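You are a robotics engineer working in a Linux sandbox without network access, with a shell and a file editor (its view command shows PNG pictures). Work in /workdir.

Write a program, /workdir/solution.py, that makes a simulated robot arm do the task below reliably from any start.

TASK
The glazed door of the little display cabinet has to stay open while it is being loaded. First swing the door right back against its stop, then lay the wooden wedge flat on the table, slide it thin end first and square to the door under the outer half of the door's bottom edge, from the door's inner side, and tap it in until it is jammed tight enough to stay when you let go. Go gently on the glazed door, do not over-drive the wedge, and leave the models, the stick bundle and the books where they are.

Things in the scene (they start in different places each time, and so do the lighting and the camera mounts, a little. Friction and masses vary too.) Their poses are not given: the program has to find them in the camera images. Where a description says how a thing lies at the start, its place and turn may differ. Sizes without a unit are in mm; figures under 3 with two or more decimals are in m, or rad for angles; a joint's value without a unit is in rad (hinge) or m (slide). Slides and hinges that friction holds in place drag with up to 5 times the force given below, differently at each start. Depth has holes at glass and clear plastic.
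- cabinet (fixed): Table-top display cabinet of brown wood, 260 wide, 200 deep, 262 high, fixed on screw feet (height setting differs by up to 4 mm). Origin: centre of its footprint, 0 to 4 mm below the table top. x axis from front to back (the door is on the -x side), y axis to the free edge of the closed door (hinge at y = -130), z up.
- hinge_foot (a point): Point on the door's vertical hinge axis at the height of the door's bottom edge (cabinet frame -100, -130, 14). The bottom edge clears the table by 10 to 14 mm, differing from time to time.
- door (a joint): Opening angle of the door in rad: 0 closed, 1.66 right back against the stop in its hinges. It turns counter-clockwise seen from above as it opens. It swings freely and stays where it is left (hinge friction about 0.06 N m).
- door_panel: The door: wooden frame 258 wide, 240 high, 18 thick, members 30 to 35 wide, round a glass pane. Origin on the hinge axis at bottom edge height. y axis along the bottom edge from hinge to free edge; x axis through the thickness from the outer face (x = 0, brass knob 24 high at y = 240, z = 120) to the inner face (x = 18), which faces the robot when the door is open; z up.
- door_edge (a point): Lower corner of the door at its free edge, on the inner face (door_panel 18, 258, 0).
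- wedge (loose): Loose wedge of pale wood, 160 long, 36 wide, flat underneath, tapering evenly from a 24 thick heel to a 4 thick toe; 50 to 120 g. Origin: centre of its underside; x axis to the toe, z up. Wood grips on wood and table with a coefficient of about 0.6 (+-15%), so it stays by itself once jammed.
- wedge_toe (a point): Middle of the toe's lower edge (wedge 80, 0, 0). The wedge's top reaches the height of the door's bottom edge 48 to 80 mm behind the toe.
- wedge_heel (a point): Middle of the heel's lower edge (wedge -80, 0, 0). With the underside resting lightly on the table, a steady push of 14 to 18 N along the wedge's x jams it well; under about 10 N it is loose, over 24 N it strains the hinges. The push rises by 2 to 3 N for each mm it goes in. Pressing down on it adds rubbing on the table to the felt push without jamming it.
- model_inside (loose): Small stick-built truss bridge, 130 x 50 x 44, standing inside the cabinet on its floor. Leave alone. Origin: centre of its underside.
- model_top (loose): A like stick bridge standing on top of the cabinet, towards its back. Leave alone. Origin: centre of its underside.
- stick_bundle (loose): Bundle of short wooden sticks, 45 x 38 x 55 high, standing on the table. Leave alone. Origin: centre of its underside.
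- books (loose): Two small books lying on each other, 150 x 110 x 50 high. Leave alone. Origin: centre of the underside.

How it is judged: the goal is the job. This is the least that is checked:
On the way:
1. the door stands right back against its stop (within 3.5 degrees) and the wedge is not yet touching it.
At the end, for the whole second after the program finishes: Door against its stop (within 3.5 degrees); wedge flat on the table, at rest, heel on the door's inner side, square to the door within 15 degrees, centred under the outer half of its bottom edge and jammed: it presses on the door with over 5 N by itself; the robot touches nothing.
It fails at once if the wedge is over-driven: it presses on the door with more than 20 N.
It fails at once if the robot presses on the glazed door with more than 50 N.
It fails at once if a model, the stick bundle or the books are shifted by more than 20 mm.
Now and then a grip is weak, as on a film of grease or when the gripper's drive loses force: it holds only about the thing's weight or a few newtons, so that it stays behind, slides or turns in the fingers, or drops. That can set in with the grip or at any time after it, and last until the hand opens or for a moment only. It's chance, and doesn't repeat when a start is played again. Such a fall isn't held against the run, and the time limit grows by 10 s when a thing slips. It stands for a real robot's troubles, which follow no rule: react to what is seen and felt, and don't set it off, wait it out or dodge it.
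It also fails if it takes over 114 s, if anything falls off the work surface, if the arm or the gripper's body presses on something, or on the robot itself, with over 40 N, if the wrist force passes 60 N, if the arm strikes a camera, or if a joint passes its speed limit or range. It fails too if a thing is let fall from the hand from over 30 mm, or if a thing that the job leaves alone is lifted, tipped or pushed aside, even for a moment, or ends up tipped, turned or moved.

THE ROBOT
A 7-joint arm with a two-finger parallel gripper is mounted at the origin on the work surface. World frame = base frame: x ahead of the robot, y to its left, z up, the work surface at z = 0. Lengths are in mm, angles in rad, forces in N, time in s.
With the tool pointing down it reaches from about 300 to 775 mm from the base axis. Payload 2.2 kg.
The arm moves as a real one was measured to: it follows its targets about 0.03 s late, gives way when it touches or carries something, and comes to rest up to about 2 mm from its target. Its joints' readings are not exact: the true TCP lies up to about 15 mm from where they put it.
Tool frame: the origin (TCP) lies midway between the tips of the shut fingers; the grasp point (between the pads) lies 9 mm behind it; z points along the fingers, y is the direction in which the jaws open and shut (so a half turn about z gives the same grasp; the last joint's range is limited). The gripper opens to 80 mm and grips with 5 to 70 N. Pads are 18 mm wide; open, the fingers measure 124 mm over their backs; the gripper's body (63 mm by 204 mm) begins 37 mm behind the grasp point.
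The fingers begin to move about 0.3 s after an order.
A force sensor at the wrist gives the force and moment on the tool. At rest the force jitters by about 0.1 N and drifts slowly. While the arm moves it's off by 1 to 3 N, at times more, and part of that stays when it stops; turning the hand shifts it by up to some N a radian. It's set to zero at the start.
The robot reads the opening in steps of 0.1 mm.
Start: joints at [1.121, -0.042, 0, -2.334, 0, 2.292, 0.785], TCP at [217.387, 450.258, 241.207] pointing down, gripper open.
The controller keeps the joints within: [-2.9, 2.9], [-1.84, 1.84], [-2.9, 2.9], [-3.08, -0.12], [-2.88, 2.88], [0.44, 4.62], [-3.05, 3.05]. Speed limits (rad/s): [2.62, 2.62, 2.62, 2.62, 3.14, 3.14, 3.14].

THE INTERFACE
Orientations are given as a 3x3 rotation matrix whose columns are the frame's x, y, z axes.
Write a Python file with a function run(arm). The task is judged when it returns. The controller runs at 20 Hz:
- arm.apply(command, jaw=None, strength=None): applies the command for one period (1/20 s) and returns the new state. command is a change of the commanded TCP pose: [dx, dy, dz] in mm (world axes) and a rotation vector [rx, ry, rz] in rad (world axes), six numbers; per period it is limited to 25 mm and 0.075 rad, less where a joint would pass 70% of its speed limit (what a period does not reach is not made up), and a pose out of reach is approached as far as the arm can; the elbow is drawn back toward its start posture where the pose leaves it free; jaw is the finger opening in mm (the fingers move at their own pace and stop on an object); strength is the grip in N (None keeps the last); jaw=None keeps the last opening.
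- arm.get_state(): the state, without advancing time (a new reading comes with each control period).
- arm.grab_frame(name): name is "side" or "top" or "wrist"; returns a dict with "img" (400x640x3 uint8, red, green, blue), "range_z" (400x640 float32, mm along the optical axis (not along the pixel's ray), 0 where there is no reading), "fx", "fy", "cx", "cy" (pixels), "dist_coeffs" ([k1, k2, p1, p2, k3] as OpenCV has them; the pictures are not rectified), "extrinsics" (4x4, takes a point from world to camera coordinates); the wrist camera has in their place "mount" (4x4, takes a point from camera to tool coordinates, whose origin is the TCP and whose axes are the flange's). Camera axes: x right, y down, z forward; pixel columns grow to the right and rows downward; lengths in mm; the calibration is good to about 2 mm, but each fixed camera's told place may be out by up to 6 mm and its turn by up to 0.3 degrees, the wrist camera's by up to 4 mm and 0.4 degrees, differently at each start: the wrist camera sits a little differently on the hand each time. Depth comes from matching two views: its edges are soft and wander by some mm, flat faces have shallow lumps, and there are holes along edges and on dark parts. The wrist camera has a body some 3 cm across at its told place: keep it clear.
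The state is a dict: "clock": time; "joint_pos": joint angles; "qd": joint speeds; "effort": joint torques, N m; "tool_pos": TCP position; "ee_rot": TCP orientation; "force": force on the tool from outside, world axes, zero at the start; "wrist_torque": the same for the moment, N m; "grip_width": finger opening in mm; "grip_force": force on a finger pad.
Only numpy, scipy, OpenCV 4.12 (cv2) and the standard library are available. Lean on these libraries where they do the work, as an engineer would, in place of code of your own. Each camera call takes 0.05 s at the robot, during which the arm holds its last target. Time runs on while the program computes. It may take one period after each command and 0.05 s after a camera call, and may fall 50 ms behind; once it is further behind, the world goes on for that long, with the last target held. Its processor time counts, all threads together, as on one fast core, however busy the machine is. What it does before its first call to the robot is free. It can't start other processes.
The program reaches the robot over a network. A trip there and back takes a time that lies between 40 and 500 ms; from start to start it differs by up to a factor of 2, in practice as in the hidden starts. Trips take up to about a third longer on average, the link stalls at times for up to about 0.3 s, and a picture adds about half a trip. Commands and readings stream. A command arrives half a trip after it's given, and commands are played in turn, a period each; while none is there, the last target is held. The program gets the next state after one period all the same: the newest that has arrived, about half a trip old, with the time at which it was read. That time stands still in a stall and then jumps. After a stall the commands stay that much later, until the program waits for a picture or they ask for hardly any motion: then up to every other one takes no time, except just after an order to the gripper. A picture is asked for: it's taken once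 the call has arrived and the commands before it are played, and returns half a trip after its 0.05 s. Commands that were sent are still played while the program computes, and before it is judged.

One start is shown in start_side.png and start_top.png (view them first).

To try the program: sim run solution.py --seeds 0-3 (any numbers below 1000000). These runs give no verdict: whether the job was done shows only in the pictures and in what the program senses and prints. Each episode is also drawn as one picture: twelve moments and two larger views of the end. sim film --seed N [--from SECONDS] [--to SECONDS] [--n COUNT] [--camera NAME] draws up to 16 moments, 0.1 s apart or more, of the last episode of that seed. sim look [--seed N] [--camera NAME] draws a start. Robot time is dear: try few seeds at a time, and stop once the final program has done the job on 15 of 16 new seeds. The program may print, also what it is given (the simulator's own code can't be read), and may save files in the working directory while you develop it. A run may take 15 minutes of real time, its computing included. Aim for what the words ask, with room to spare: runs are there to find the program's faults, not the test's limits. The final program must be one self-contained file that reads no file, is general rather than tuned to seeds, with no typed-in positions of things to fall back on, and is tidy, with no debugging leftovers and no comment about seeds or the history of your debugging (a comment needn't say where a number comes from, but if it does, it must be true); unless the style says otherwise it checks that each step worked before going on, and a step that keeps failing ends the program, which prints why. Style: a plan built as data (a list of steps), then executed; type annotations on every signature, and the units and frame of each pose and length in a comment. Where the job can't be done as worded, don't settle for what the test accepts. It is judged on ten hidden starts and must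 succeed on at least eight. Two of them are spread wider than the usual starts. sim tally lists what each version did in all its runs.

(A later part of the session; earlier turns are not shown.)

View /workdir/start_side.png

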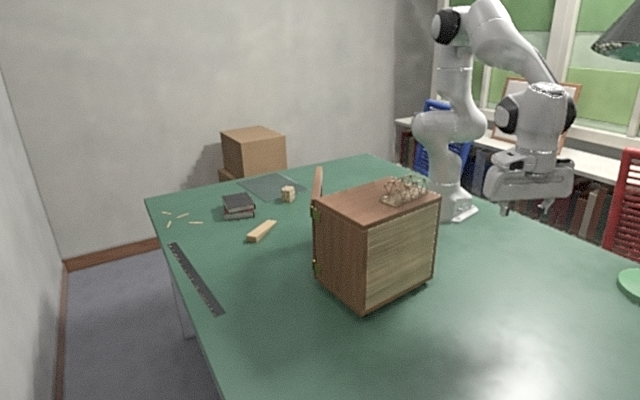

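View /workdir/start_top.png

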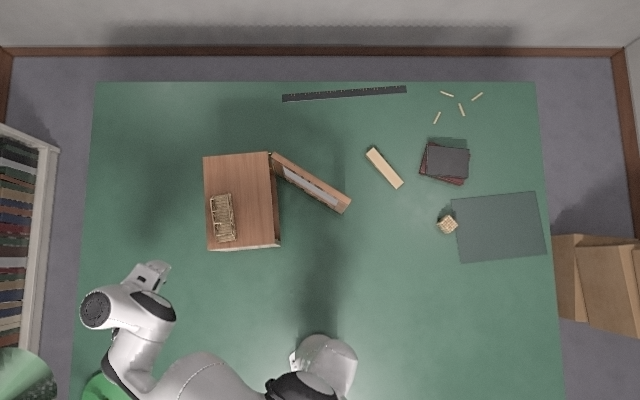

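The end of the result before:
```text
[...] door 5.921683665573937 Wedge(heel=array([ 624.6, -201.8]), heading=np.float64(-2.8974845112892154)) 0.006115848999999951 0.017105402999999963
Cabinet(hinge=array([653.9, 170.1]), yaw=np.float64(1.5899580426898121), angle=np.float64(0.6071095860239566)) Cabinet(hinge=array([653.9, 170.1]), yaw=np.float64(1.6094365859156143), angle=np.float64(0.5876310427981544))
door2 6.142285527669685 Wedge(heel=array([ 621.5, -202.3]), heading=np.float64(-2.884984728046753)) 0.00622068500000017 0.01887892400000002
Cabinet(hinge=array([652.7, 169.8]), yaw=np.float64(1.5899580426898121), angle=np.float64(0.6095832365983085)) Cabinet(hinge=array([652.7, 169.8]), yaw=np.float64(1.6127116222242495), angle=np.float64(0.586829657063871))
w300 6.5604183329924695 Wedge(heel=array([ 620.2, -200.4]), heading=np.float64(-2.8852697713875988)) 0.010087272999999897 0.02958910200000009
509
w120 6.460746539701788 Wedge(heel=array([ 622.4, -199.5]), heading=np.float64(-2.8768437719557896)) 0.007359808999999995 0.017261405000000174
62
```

```bash
cd /workdir; cat > wrap.txt <<'E'


_run = run
def run(arm):
    import pickle, hashlib
    class Tap:
        def __init__(s): s.log=[]; s.fr=[]
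        def get_state(s): return arm.get_state()
        def apply(s,c,**k):
            st=arm.apply(c,**k); s.log.append((list(c),k,st)); return st
        def grab_frame(s,n):
            f=arm.grab_frame(n)
            import sys
            if sys._getframe(3).f_code.co_name!='rest_force': s.fr.append((n,f,arm.get_state(),len(s.log)))
            return f
    t=Tap()
    try: _run(t)
    finally:
        h=hashlib.md5([f for f in t.fr if f[0]=='top'][0][1]['extrinsics'].tobytes()).hexdigest()[:6]
        pickle.dump((t.log,t.fr),open(f'/workdir/data/run_{h}.pkl','wb')); print('log',h)
E
cat > dev.sh <<'E'
cat solution.py wrap.txt > dev.py; sim run dev.py --seeds $1
E
sh dev.sh 3-3
```

```text
seed 3: ran (70.23 s, 0.23 s of it while the program computed)
  peaks (forces smoothed over 0.04 s; joint_speed as a share of its limit): {'wrist_N': 22.62, 'joint_speed': 0.37}
  printed:
     12.2 s  swing the door to its stop: door at 1.654 rad
     16.7 s  grip the wedge: 35.6 mm between the pads, 45 mm from the heel
     24.7 s  lay the wedge before the door: skew 0.2 deg, 194 mm from the hinge, toe -24.0 mm in
     35.6 s  slide the wedge under the door: FAILED, no flat-lying wedge under the wrist camera
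     39.3 s  grip the wedge: 35.8 mm between the pads, 15 mm from the heel
     46.5 s  lay the wedge before the door: skew 0.1 deg, 195 mm from the hinge, toe -21.5 mm in
     56.1 s  slide the wedge under the door: skew 0.3 deg, 194 mm from the hinge, toe 77.8 mm in
     68.8 s  tap the wedge tight: last tap 14.4 N, skew 0.1 deg, 195 mm from the hinge, toe 78.5 mm in
    Done: the door is wedged open.
    log a794e3
seed 3 drawn, picture: /workdir/pics/film_14_3.png
1 run
```

View /workdir/pics/film_14_3.png

```bash
cd /workdir; cat > lg.py <<'E'
import pickle,sys,numpy as np,cv2
log,fr=pickle.load(open(f'data/run_{sys.argv[1]}.pkl','rb'))
t0,t1,k=float(sys.argv[2]),float(sys.argv[3]),int(sys.argv[4])
np.set_printoptions(precision=1,suppress=True,floatmode='fixed')
p=np.array([217.08,449.62,240.89])
for i,(c,kw,s) in enumerate(log):
    p=p+c[:3]
    if t0<=s['clock']<=t1 and i%k==0: print(f"{s['clock']:.2f}",p,s['tool_pos'],s['force'],round(s['grip_width'],1),round(s['grip_force'],1))
I=[cv2.putText(f['img'][...,::-1].copy(),f"{j} {s['clock']:.1f}",(5,25),0,.8,(0,0,255),2) for j,(n,f,s,i) in enumerate(fr)]
I+=[I[0]*0]*(-len(I)%4)
cv2.imwrite('m.png',cv2.resize(np.vstack([np.hstack(I[k:k+4]) for k in range(0,len(I),4)]),None,fx=.7,fy=.7,interpolation=cv2.INTER_AREA))
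E
python3 lg.py a794e3 7 11 4; echo; python3 lg.py a794e3 47 69 3
```

View /workdir/m.png

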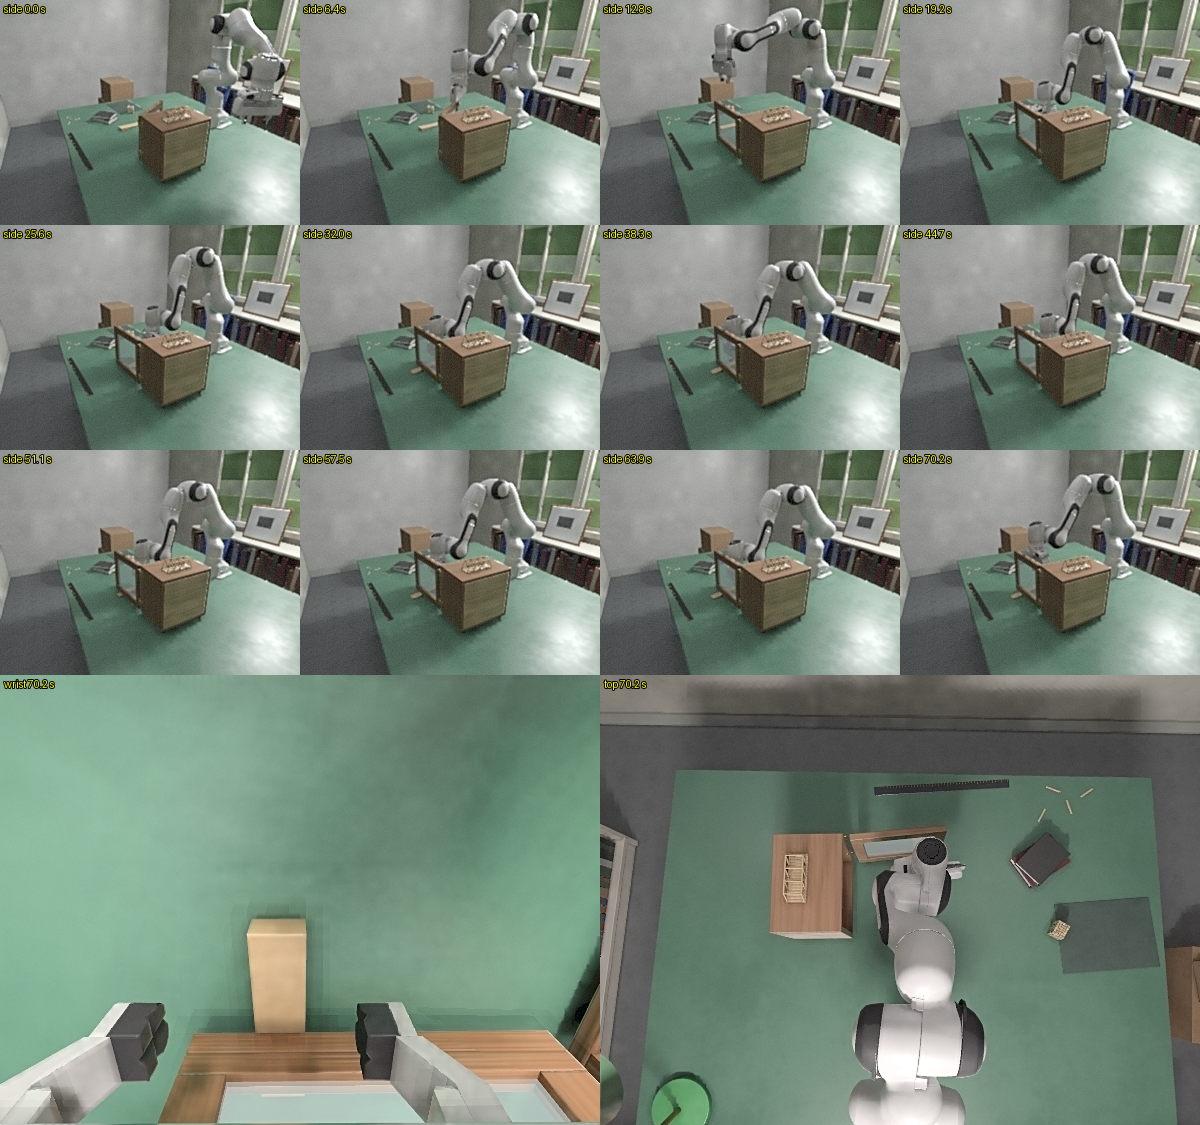

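```text
7.03 [531.5 -15.9 237.3] [516.0  -5.2 237.3] [-1.0 -1.4 -0.0] 0.4 0.6
7.23 [549.0 -26.3 237.3] [532.7 -17.2 237.4] [-0.4 -1.0  0.1] 0.4 0.6
7.43 [567.5 -35.0 237.3] [550.3 -27.5 237.4] [-0.3 -0.6 -0.0] 0.4 0.6
7.63 [586.6 -42.0 237.3] [561.7 -32.4 237.2] [-2.0  0.8 -1.0] 0.4 0.6
7.83 [606.3 -47.2 237.3] [582.9 -40.7 237.2] [-0.6 -2.0  1.1] 0.4 0.6
8.03 [626.4 -50.6 237.3] [601.8 -46.2 237.4] [-1.7 -1.4  0.8] 0.4 0.6
8.23 [639.4 -52.1 237.3] [621.9 -49.9 237.2] [-2.2 -0.3  1.2] 0.4 0.6
8.43 [641.6 -52.2 237.3] [637.8 -51.4 236.9] [-0.4 -1.2  1.4] 0.4 0.6
8.96 [642.5 -52.1 237.3] [641.2 -51.6 236.9] [-0.7 -0.7  0.1] 0.4 0.5
9.15 [645.6 -51.7 237.3] [641.5 -51.5 237.0] [-1.3 -1.2 -0.7] 0.4 0.6
9.36 [648.2 -51.3 237.3] [645.1 -51.3 236.9] [-1.3 -1.3  0.3] 0.4 0.6
9.55 [650.7 -51.0 237.3] [647.2 -51.2 237.0] [-1.4 -1.8  0.3] 0.4 0.6
9.76 [653.9 -50.5 237.3] [650.1 -50.7 237.0] [-1.2 -1.4  0.1] 0.4 0.6
9.96 [656.7 -50.1 237.3] [652.6 -50.5 237.0] [-3.1 -1.7  0.5] 0.4 1.6
10.16 [656.9 -50.1 237.3] [652.7 -50.5 237.1] [-7.9 -1.9  1.3] 0.4 4.1
10.62 [656.5 -50.2 237.3] [652.7 -50.5 237.1] [-8.3 -2.0  1.4] 0.4 4.2
10.82 [650.9 -50.9 237.3] [652.7 -50.5 237.1] [-8.4 -1.5  1.9] 0.4 4.2

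47.07 [459.0 -54.3  49.9] [460.9 -53.1  55.1] [-0.9 -1.1 -1.7] 53.6 0.0
47.22 [459.0 -54.3  49.9] [458.9 -53.6  47.8] [-0.4  0.1 -0.4] 38.7 0.0
47.36 [459.0 -54.3  49.9] [460.1 -53.7  50.3] [-0.5 -0.1  0.1] 24.6 0.0
47.52 [459.0 -54.3  49.9] [459.7 -53.7  50.1] [-0.5 -0.2 -0.1] 9.1 0.0
47.67 [459.0 -54.3  48.1] [459.7 -53.7  50.1] [-0.6 -0.3 -0.2] 6.1 0.0
47.82 [459.0 -54.3  40.6] [459.5 -53.7  49.9] [-0.4 -0.3  0.4] 5.9 0.0
47.97 [459.0 -54.3  28.3] [457.9 -53.5  44.1] [-0.3 -0.7  0.2] 5.9 0.0
48.12 [459.0 -54.3  17.1] [457.7 -53.5  31.2] [-1.8  0.1 -0.1] 5.9 0.0
48.27 [459.0 -54.3  11.6] [458.0 -53.5  18.1] [-0.7 -0.2  0.2] 5.9 0.0
48.42 [460.0 -54.2  10.9] [458.4 -53.5  12.0] [-0.2  0.1 -0.4] 5.9 0.0
48.57 [463.8 -53.7  10.9] [459.1 -53.6  11.5] [-1.0  0.0 -0.2] 5.9 0.0
48.72 [470.2 -52.9  10.9] [462.5 -53.8  12.2] [-1.4  0.1  0.1] 5.9 0.0
48.87 [476.8 -52.0  10.9] [468.5 -53.2  11.8] [-0.4 -0.3 -0.6] 5.9 0.0
49.02 [483.5 -51.1  10.9] [475.1 -52.5  11.8] [-1.4 -0.8 -0.3] 5.9 0.4
49.17 [490.2 -50.2  10.9] [481.7 -51.5  11.9] [-1.3 -0.5  0.3] 5.9 0.6
49.32 [496.9 -49.3  10.9] [488.4 -50.7  11.9] [-1.4 -0.3  1.4] 5.9 0.5
49.47 [503.6 -48.4  10.9] [495.0 -49.8  12.0] [-1.7  0.2  1.0] 5.9 0.5
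49.62 [510.3 -47.6  10.9] [501.7 -48.9  12.0] [-2.0 -0.5  1.4] 5.9 0.6
49.77 [517.0 -46.7  10.9] [508.4 -48.1  12.0] [-1.9 -1.0  0.5] 5.9 0.6
49.92 [522.7 -45.9  10.9] [515.1 -47.2  12.0] [-2.2 -1.3  0.8] 5.9 0.6
50.07 [525.6 -45.5  10.9] [521.3 -46.3  11.9] [-2.1 -0.2  0.9] 5.9 0.6
50.21 [525.9 -45.5  10.9] [524.6 -45.9  11.8] [-1.6 -0.3  0.9] 5.9 0.6
50.62 [525.9 -45.5  10.9] [525.3 -45.9  11.8] [-1.5 -0.3  0.7] 5.9 0.5
50.77 [528.6 -45.1  10.9] [525.3 -45.9  11.8] [-1.4 -0.3  0.6] 5.9 0.5
50.92 [530.6 -44.9  10.9] [527.0 -45.6  11.8] [-1.8  0.0  0.6] 5.9 0.5
51.08 [533.3 -44.5  10.9] [529.7 -45.2  11.8] [-1.5 -0.3  1.3] 5.9 0.5
51.23 [535.6 -44.2  10.9] [531.9 -45.0  11.8] [-1.8 -0.6  0.3] 5.9 0.5
51.38 [538.2 -43.9  10.9] [534.5 -44.6  11.8] [-1.6 -0.7  0.8] 5.9 0.6
51.52 [540.6 -43.6  10.9] [536.8 -44.3  11.9] [-1.6 -0.3  0.7] 5.9 0.6
51.67 [543.2 -43.2  10.9] [539.4 -44.0  11.9] [-1.8 -0.8  0.7] 5.9 0.6
51.82 [545.4 -42.9  10.9] [541.7 -43.7  11.9] [-1.6 -0.5  1.3] 5.9 0.6
51.98 [548.1 -42.6  10.9] [544.3 -43.3  11.8] [-1.6 -0.7  1.3] 5.9 0.6
52.12 [550.4 -42.3  10.9] [546.7 -43.0  11.9] [-2.0 -0.1  0.6] 5.9 0.6
52.27 [552.9 -41.9  10.9] [549.2 -42.7  11.8] [-1.6 -0.2  1.0] 5.9 0.6
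52.42 [555.3 -41.6  10.9] [551.6 -42.4  11.8] [-2.6 -0.4  0.8] 5.9 0.6
52.57 [557.9 -41.3  10.9] [554.0 -42.0  11.8] [-1.8  0.2  1.0] 5.9 0.6
52.73 [560.2 -40.9  10.9] [556.6 -41.7  11.8] [-1.5 -0.4  0.9] 5.9 0.6
52.87 [562.7 -40.6  10.9] [558.8 -41.4  11.8] [-1.7 -0.6  0.8] 5.9 0.6
53.02 [565.1 -40.3  10.9] [561.5 -41.0  11.8] [-1.5 -0.2  0.7] 5.9 0.6
53.17 [567.6 -40.0  10.9] [563.7 -40.7  11.8] [-2.3 -0.4  1.1] 5.9 0.6
53.33 [570.1 -39.6  10.9] [566.4 -40.4  11.8] [-1.3  0.1  1.3] 5.9 0.6
53.48 [572.5 -39.3  10.9] [568.3 -40.1  11.8] [-4.3 -0.9  2.9] 5.9 2.1
53.62 [573.0 -39.3  10.9] [568.9 -40.1  11.9] [-6.7 -1.1  3.1] 5.9 3.2
54.04 [573.0 -39.3  10.9] [569.0 -40.1  11.9] [-7.9 -1.0  3.7] 5.9 3.8
54.19 [571.8 -39.4  10.9] [569.0 -40.1  11.9] [-7.8 -1.0  3.7] 5.9 3.8
54.34 [567.1 -40.0  10.9] [569.0 -40.1  11.9] [-7.3 -1.0  3.8] 5.9 3.6
54.49 [561.5 -40.8  10.9] [568.5 -40.0  11.4] [-0.4 -0.2  0.4] 5.9 0.0
54.63 [559.2 -41.1  10.9] [563.5 -39.8   9.7] [-0.9  0.1 -0.7] 5.9 0.0
54.79 [559.2 -41.1  23.7] [559.7 -40.3  10.8] [-0.5  0.4 -0.1] 5.9 0.0
54.94 [559.2 -41.1  55.5] [561.1 -40.5  17.2] [ 0.4 -0.8 -1.8] 5.9 0.0
55.09 [559.2 -41.1  93.7] [562.2 -40.6  47.2] [-1.3  1.6 -2.7] 6.1 0.0
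55.24 [559.2 -41.1 112.8] [561.8 -40.7  93.4] [-0.2 -0.1  1.1] 17.7 0.0
55.39 [559.2 -41.1 114.9] [560.0 -40.6 115.7] [-0.5  0.2  1.3] 32.5 0.0
55.53 [559.2 -41.1 114.9] [559.3 -40.5 115.7] [-0.6 -0.1 -0.6] 46.6 0.0
55.69 [559.2 -41.1 114.9] [559.0 -40.5 115.1] [-0.6 -0.2 -0.2] 62.3 0.0
55.84 [559.2 -41.1 114.9] [559.0 -40.5 115.1] [-0.6 -0.2  0.0] 65.9 0.0
56.30 [559.2 -41.1 107.0] [559.0 -40.5 115.1] [-0.6 -0.3  0.1] 66.0 0.0
56.44 [559.2 -41.1  78.0] [558.8 -40.5 113.1] [-0.8 -0.2  1.8] 66.0 0.0
56.60 [559.2 -41.1  54.2] [557.3 -40.3  86.1] [-1.1  2.1  1.0] 66.0 0.0
56.75 [559.2 -41.1  51.6] [557.2 -40.3  50.5] [ 0.2 -1.5 -3.0] 58.3 0.0
56.90 [559.2 -41.1  51.6] [560.0 -40.4  48.7] [-1.1  0.1 -0.8] 43.7 0.0
57.05 [559.2 -41.1  51.6] [560.1 -40.5  53.2] [-0.5 -0.6  0.3] 28.6 0.0
57.19 [559.2 -41.1  51.6] [559.1 -40.4  51.8] [-0.7 -0.2 -0.2] 14.5 0.0
57.35 [559.2 -41.1  51.0] [559.1 -40.4  51.8] [-0.6  0.1 -0.2] 6.3 0.0
57.50 [559.2 -41.1  45.4] [559.1 -40.4  51.8] [-0.3 -0.0  0.0] 6.1 0.0
57.65 [559.2 -41.1  34.2] [558.5 -40.3  48.5] [-0.6 -0.6 -0.1] 5.9 0.0
57.80 [559.2 -41.1  21.9] [557.7 -40.3  37.2] [-0.9 -0.3  0.0] 5.9 0.0
57.95 [559.2 -41.1  14.4] [557.9 -40.3  23.2] [-0.3 -0.1 -0.3] 5.9 0.0
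58.10 [559.2 -41.1  12.6] [558.2 -40.3  14.6] [-0.8 -0.2 -1.0] 5.9 0.0
58.52 [559.2 -41.1  12.6] [558.9 -40.3  12.9] [-0.5 -0.0 -0.1] 5.9 0.0
58.67 [559.9 -41.0  12.6] [558.9 -40.3  12.9] [-0.6 -0.1 -0.0] 5.9 0.0
58.82 [562.9 -40.6  12.6] [559.1 -40.3  13.0] [-0.6  0.4 -0.5] 5.9 0.0
58.97 [567.8 -39.9  12.6] [561.7 -40.5  13.6] [-0.8 -0.4  0.0] 5.9 0.0
59.12 [571.5 -39.5  12.6] [566.3 -40.4  13.1] [-0.5 -0.2 -0.5] 5.9 0.0
59.27 [573.0 -39.3  12.6] [569.0 -39.9  13.1] [-4.6 -0.8  0.9] 5.9 2.2
59.68 [573.0 -39.3  12.6] [569.1 -39.9  13.1] [-7.4 -1.0  2.7] 5.9 3.4
59.83 [572.6 -39.3  12.6] [569.1 -39.9  13.1] [-7.4 -1.1  2.7] 5.9 3.4
59.98 [569.1 -39.8  12.6] [569.1 -39.9  13.1] [-7.3 -1.0  2.7] 5.9 3.4
60.13 [563.1 -40.6  12.6] [568.8 -39.9  12.9] [-3.0 -1.0  2.2] 5.9 1.4
60.28 [559.5 -41.0  12.6] [565.5 -39.7  11.8] [-0.8  0.6 -1.5] 5.9 0.0
60.43 [559.2 -41.1  12.6] [560.2 -40.1  12.0] [-1.1 -0.1 -0.0] 5.9 0.0
60.85 [559.2 -41.1  12.6] [559.6 -40.3  12.6] [-0.4 -0.2 -0.0] 5.9 0.0
61.00 [560.8 -40.9  12.6] [559.6 -40.3  12.6] [-0.4 -0.0 -0.1] 5.9 0.0
61.14 [564.9 -40.3  12.6] [559.8 -40.3  12.7] [-0.9 -0.4  0.3] 5.9 0.0
61.30 [570.7 -39.6  12.6] [563.5 -40.6  13.7] [-0.9 -0.1  0.9] 5.9 0.0
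61.45 [574.8 -39.0  12.6] [569.2 -39.9  13.1] [-6.9 -1.9  5.7] 5.9 4.6
61.60 [576.5 -38.8  12.6] [569.4 -39.9  13.1] [-9.7 -1.0  3.8] 5.9 4.8
62.02 [576.5 -38.8  12.6] [569.6 -39.9  13.2] [-12.9  -1.3   5.2] 5.9 6.4
62.16 [576.1 -38.9  12.6] [569.6 -39.9  13.2] [-12.8  -1.3   5.3] 5.9 6.4
62.32 [572.5 -39.3  12.6] [569.6 -39.9  13.2] [-12.8  -1.2   5.2] 5.9 6.4
62.47 [566.6 -40.1  12.6] [569.4 -39.9  13.1] [-8.3 -1.2  4.9] 5.9 4.2
62.62 [563.0 -40.6  12.6] [568.6 -39.8  12.6] [-0.2 -0.2  0.8] 5.9 0.0
62.77 [562.6 -40.6  12.6] [563.8 -39.6  11.5] [-0.7  0.4 -0.5] 5.9 0.0
63.17 [562.6 -40.6  12.6] [563.2 -39.8  12.6] [-0.6  0.0 -0.0] 5.9 0.0
63.33 [564.2 -40.4  12.6] [563.2 -39.8  12.6] [-0.4 -0.1 -0.1] 5.9 0.0
63.47 [568.3 -39.9  12.6] [563.3 -39.8  12.7] [-1.0  0.0  0.2] 5.9 0.0
63.62 [573.9 -39.1  12.6] [566.8 -40.1  13.7] [-0.8  0.2 -0.3] 5.9 0.0
63.77 [578.0 -38.6  12.6] [569.6 -40.0  13.3] [-8.3 -1.2  3.7] 5.9 4.2
63.92 [579.6 -38.4  12.6] [569.9 -39.9  13.4] [-15.7  -1.6   7.2] 5.9 7.9
64.34 [579.6 -38.4  12.6] [570.1 -39.9  13.5] [-18.0  -1.9   7.7] 5.9 9.1
64.48 [579.2 -38.4  12.6] [570.1 -39.9  13.5] [-18.2  -1.9   7.7] 5.9 9.1
64.64 [575.6 -38.9  12.6] [570.1 -39.9  13.5] [-18.2  -1.9   7.7] 5.9 9.1
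64.79 [569.7 -39.7  12.6] [569.9 -39.9  13.4] [-13.7  -2.0   7.4] 5.9 6.9
64.94 [566.1 -40.2  12.6] [569.6 -39.9  13.2] [-2.9 -0.9  1.7] 5.9 1.2
65.09 [565.7 -40.2  12.6] [567.2 -39.8  11.6] [-1.1 -0.7 -0.3] 5.9 0.0
65.56 [565.7 -40.2  12.6] [566.4 -39.7  12.5] [-0.5 -0.3 -0.4] 5.9 0.0
65.71 [567.4 -40.0  12.6] [566.4 -39.7  12.5] [-0.3 -0.3 -0.3] 5.9 0.0
65.86 [571.5 -39.5  12.6] [566.5 -39.7  12.6] [-0.7 -0.2 -0.2] 5.9 0.0
66.01 [577.0 -38.7  12.6] [569.9 -39.9  13.7] [-6.7 -0.6  3.2] 5.9 3.9
66.16 [580.3 -38.3  12.6] [570.0 -39.8  13.6] [-14.1  -0.6   6.6] 5.9 6.9
66.30 [581.1 -38.2  12.6] [570.1 -39.8  13.7] [-19.5  -1.7   8.8] 5.9 9.6
66.72 [581.1 -38.2  12.6] [570.2 -39.8  13.8] [-20.9  -1.7   9.6] 5.9 10.5
66.88 [579.9 -38.3  12.6] [570.2 -39.8  13.8] [-21.0  -1.8   9.6] 5.9 10.5
67.03 [575.1 -39.0  12.6] [570.2 -39.8  13.8] [-20.4  -1.7   9.7] 5.9 10.2
67.17 [569.6 -39.7  12.6] [570.0 -39.8  13.6] [-13.0  -1.2   7.3] 5.9 6.5
67.33 [567.2 -40.0  12.6] [569.7 -39.8  13.2] [-2.2 -0.5  1.7] 5.9 0.7
67.47 [567.2 -40.0  25.3] [568.0 -39.7  11.9] [-0.3 -0.4 -0.4] 5.9 0.0
67.62 [567.2 -40.0  57.1] [569.2 -39.8  18.7] [ 0.2  0.3 -1.3] 5.9 0.0
67.78 [567.2 -40.0  95.4] [570.2 -39.9  49.2] [ 0.0  0.4 -4.0] 6.1 0.0
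67.92 [567.2 -40.0 114.5] [569.9 -40.0  94.8] [-1.4  0.8  1.8] 17.7 0.0
68.07 [567.2 -40.0 116.6] [568.1 -39.9 117.0] [-1.5 -0.9  2.0] 31.7 0.0
68.22 [567.2 -40.0 116.6] [567.3 -39.8 117.3] [-1.1  0.5 -0.1] 47.5 0.0
68.38 [567.2 -40.0 116.6] [567.1 -39.8 116.7] [-0.5 -0.1 -0.1] 62.3 0.0
68.53 [567.2 -40.0 116.6] [567.1 -39.8 116.7] [-0.4 -0.1 -0.1] 65.9 0.0
```

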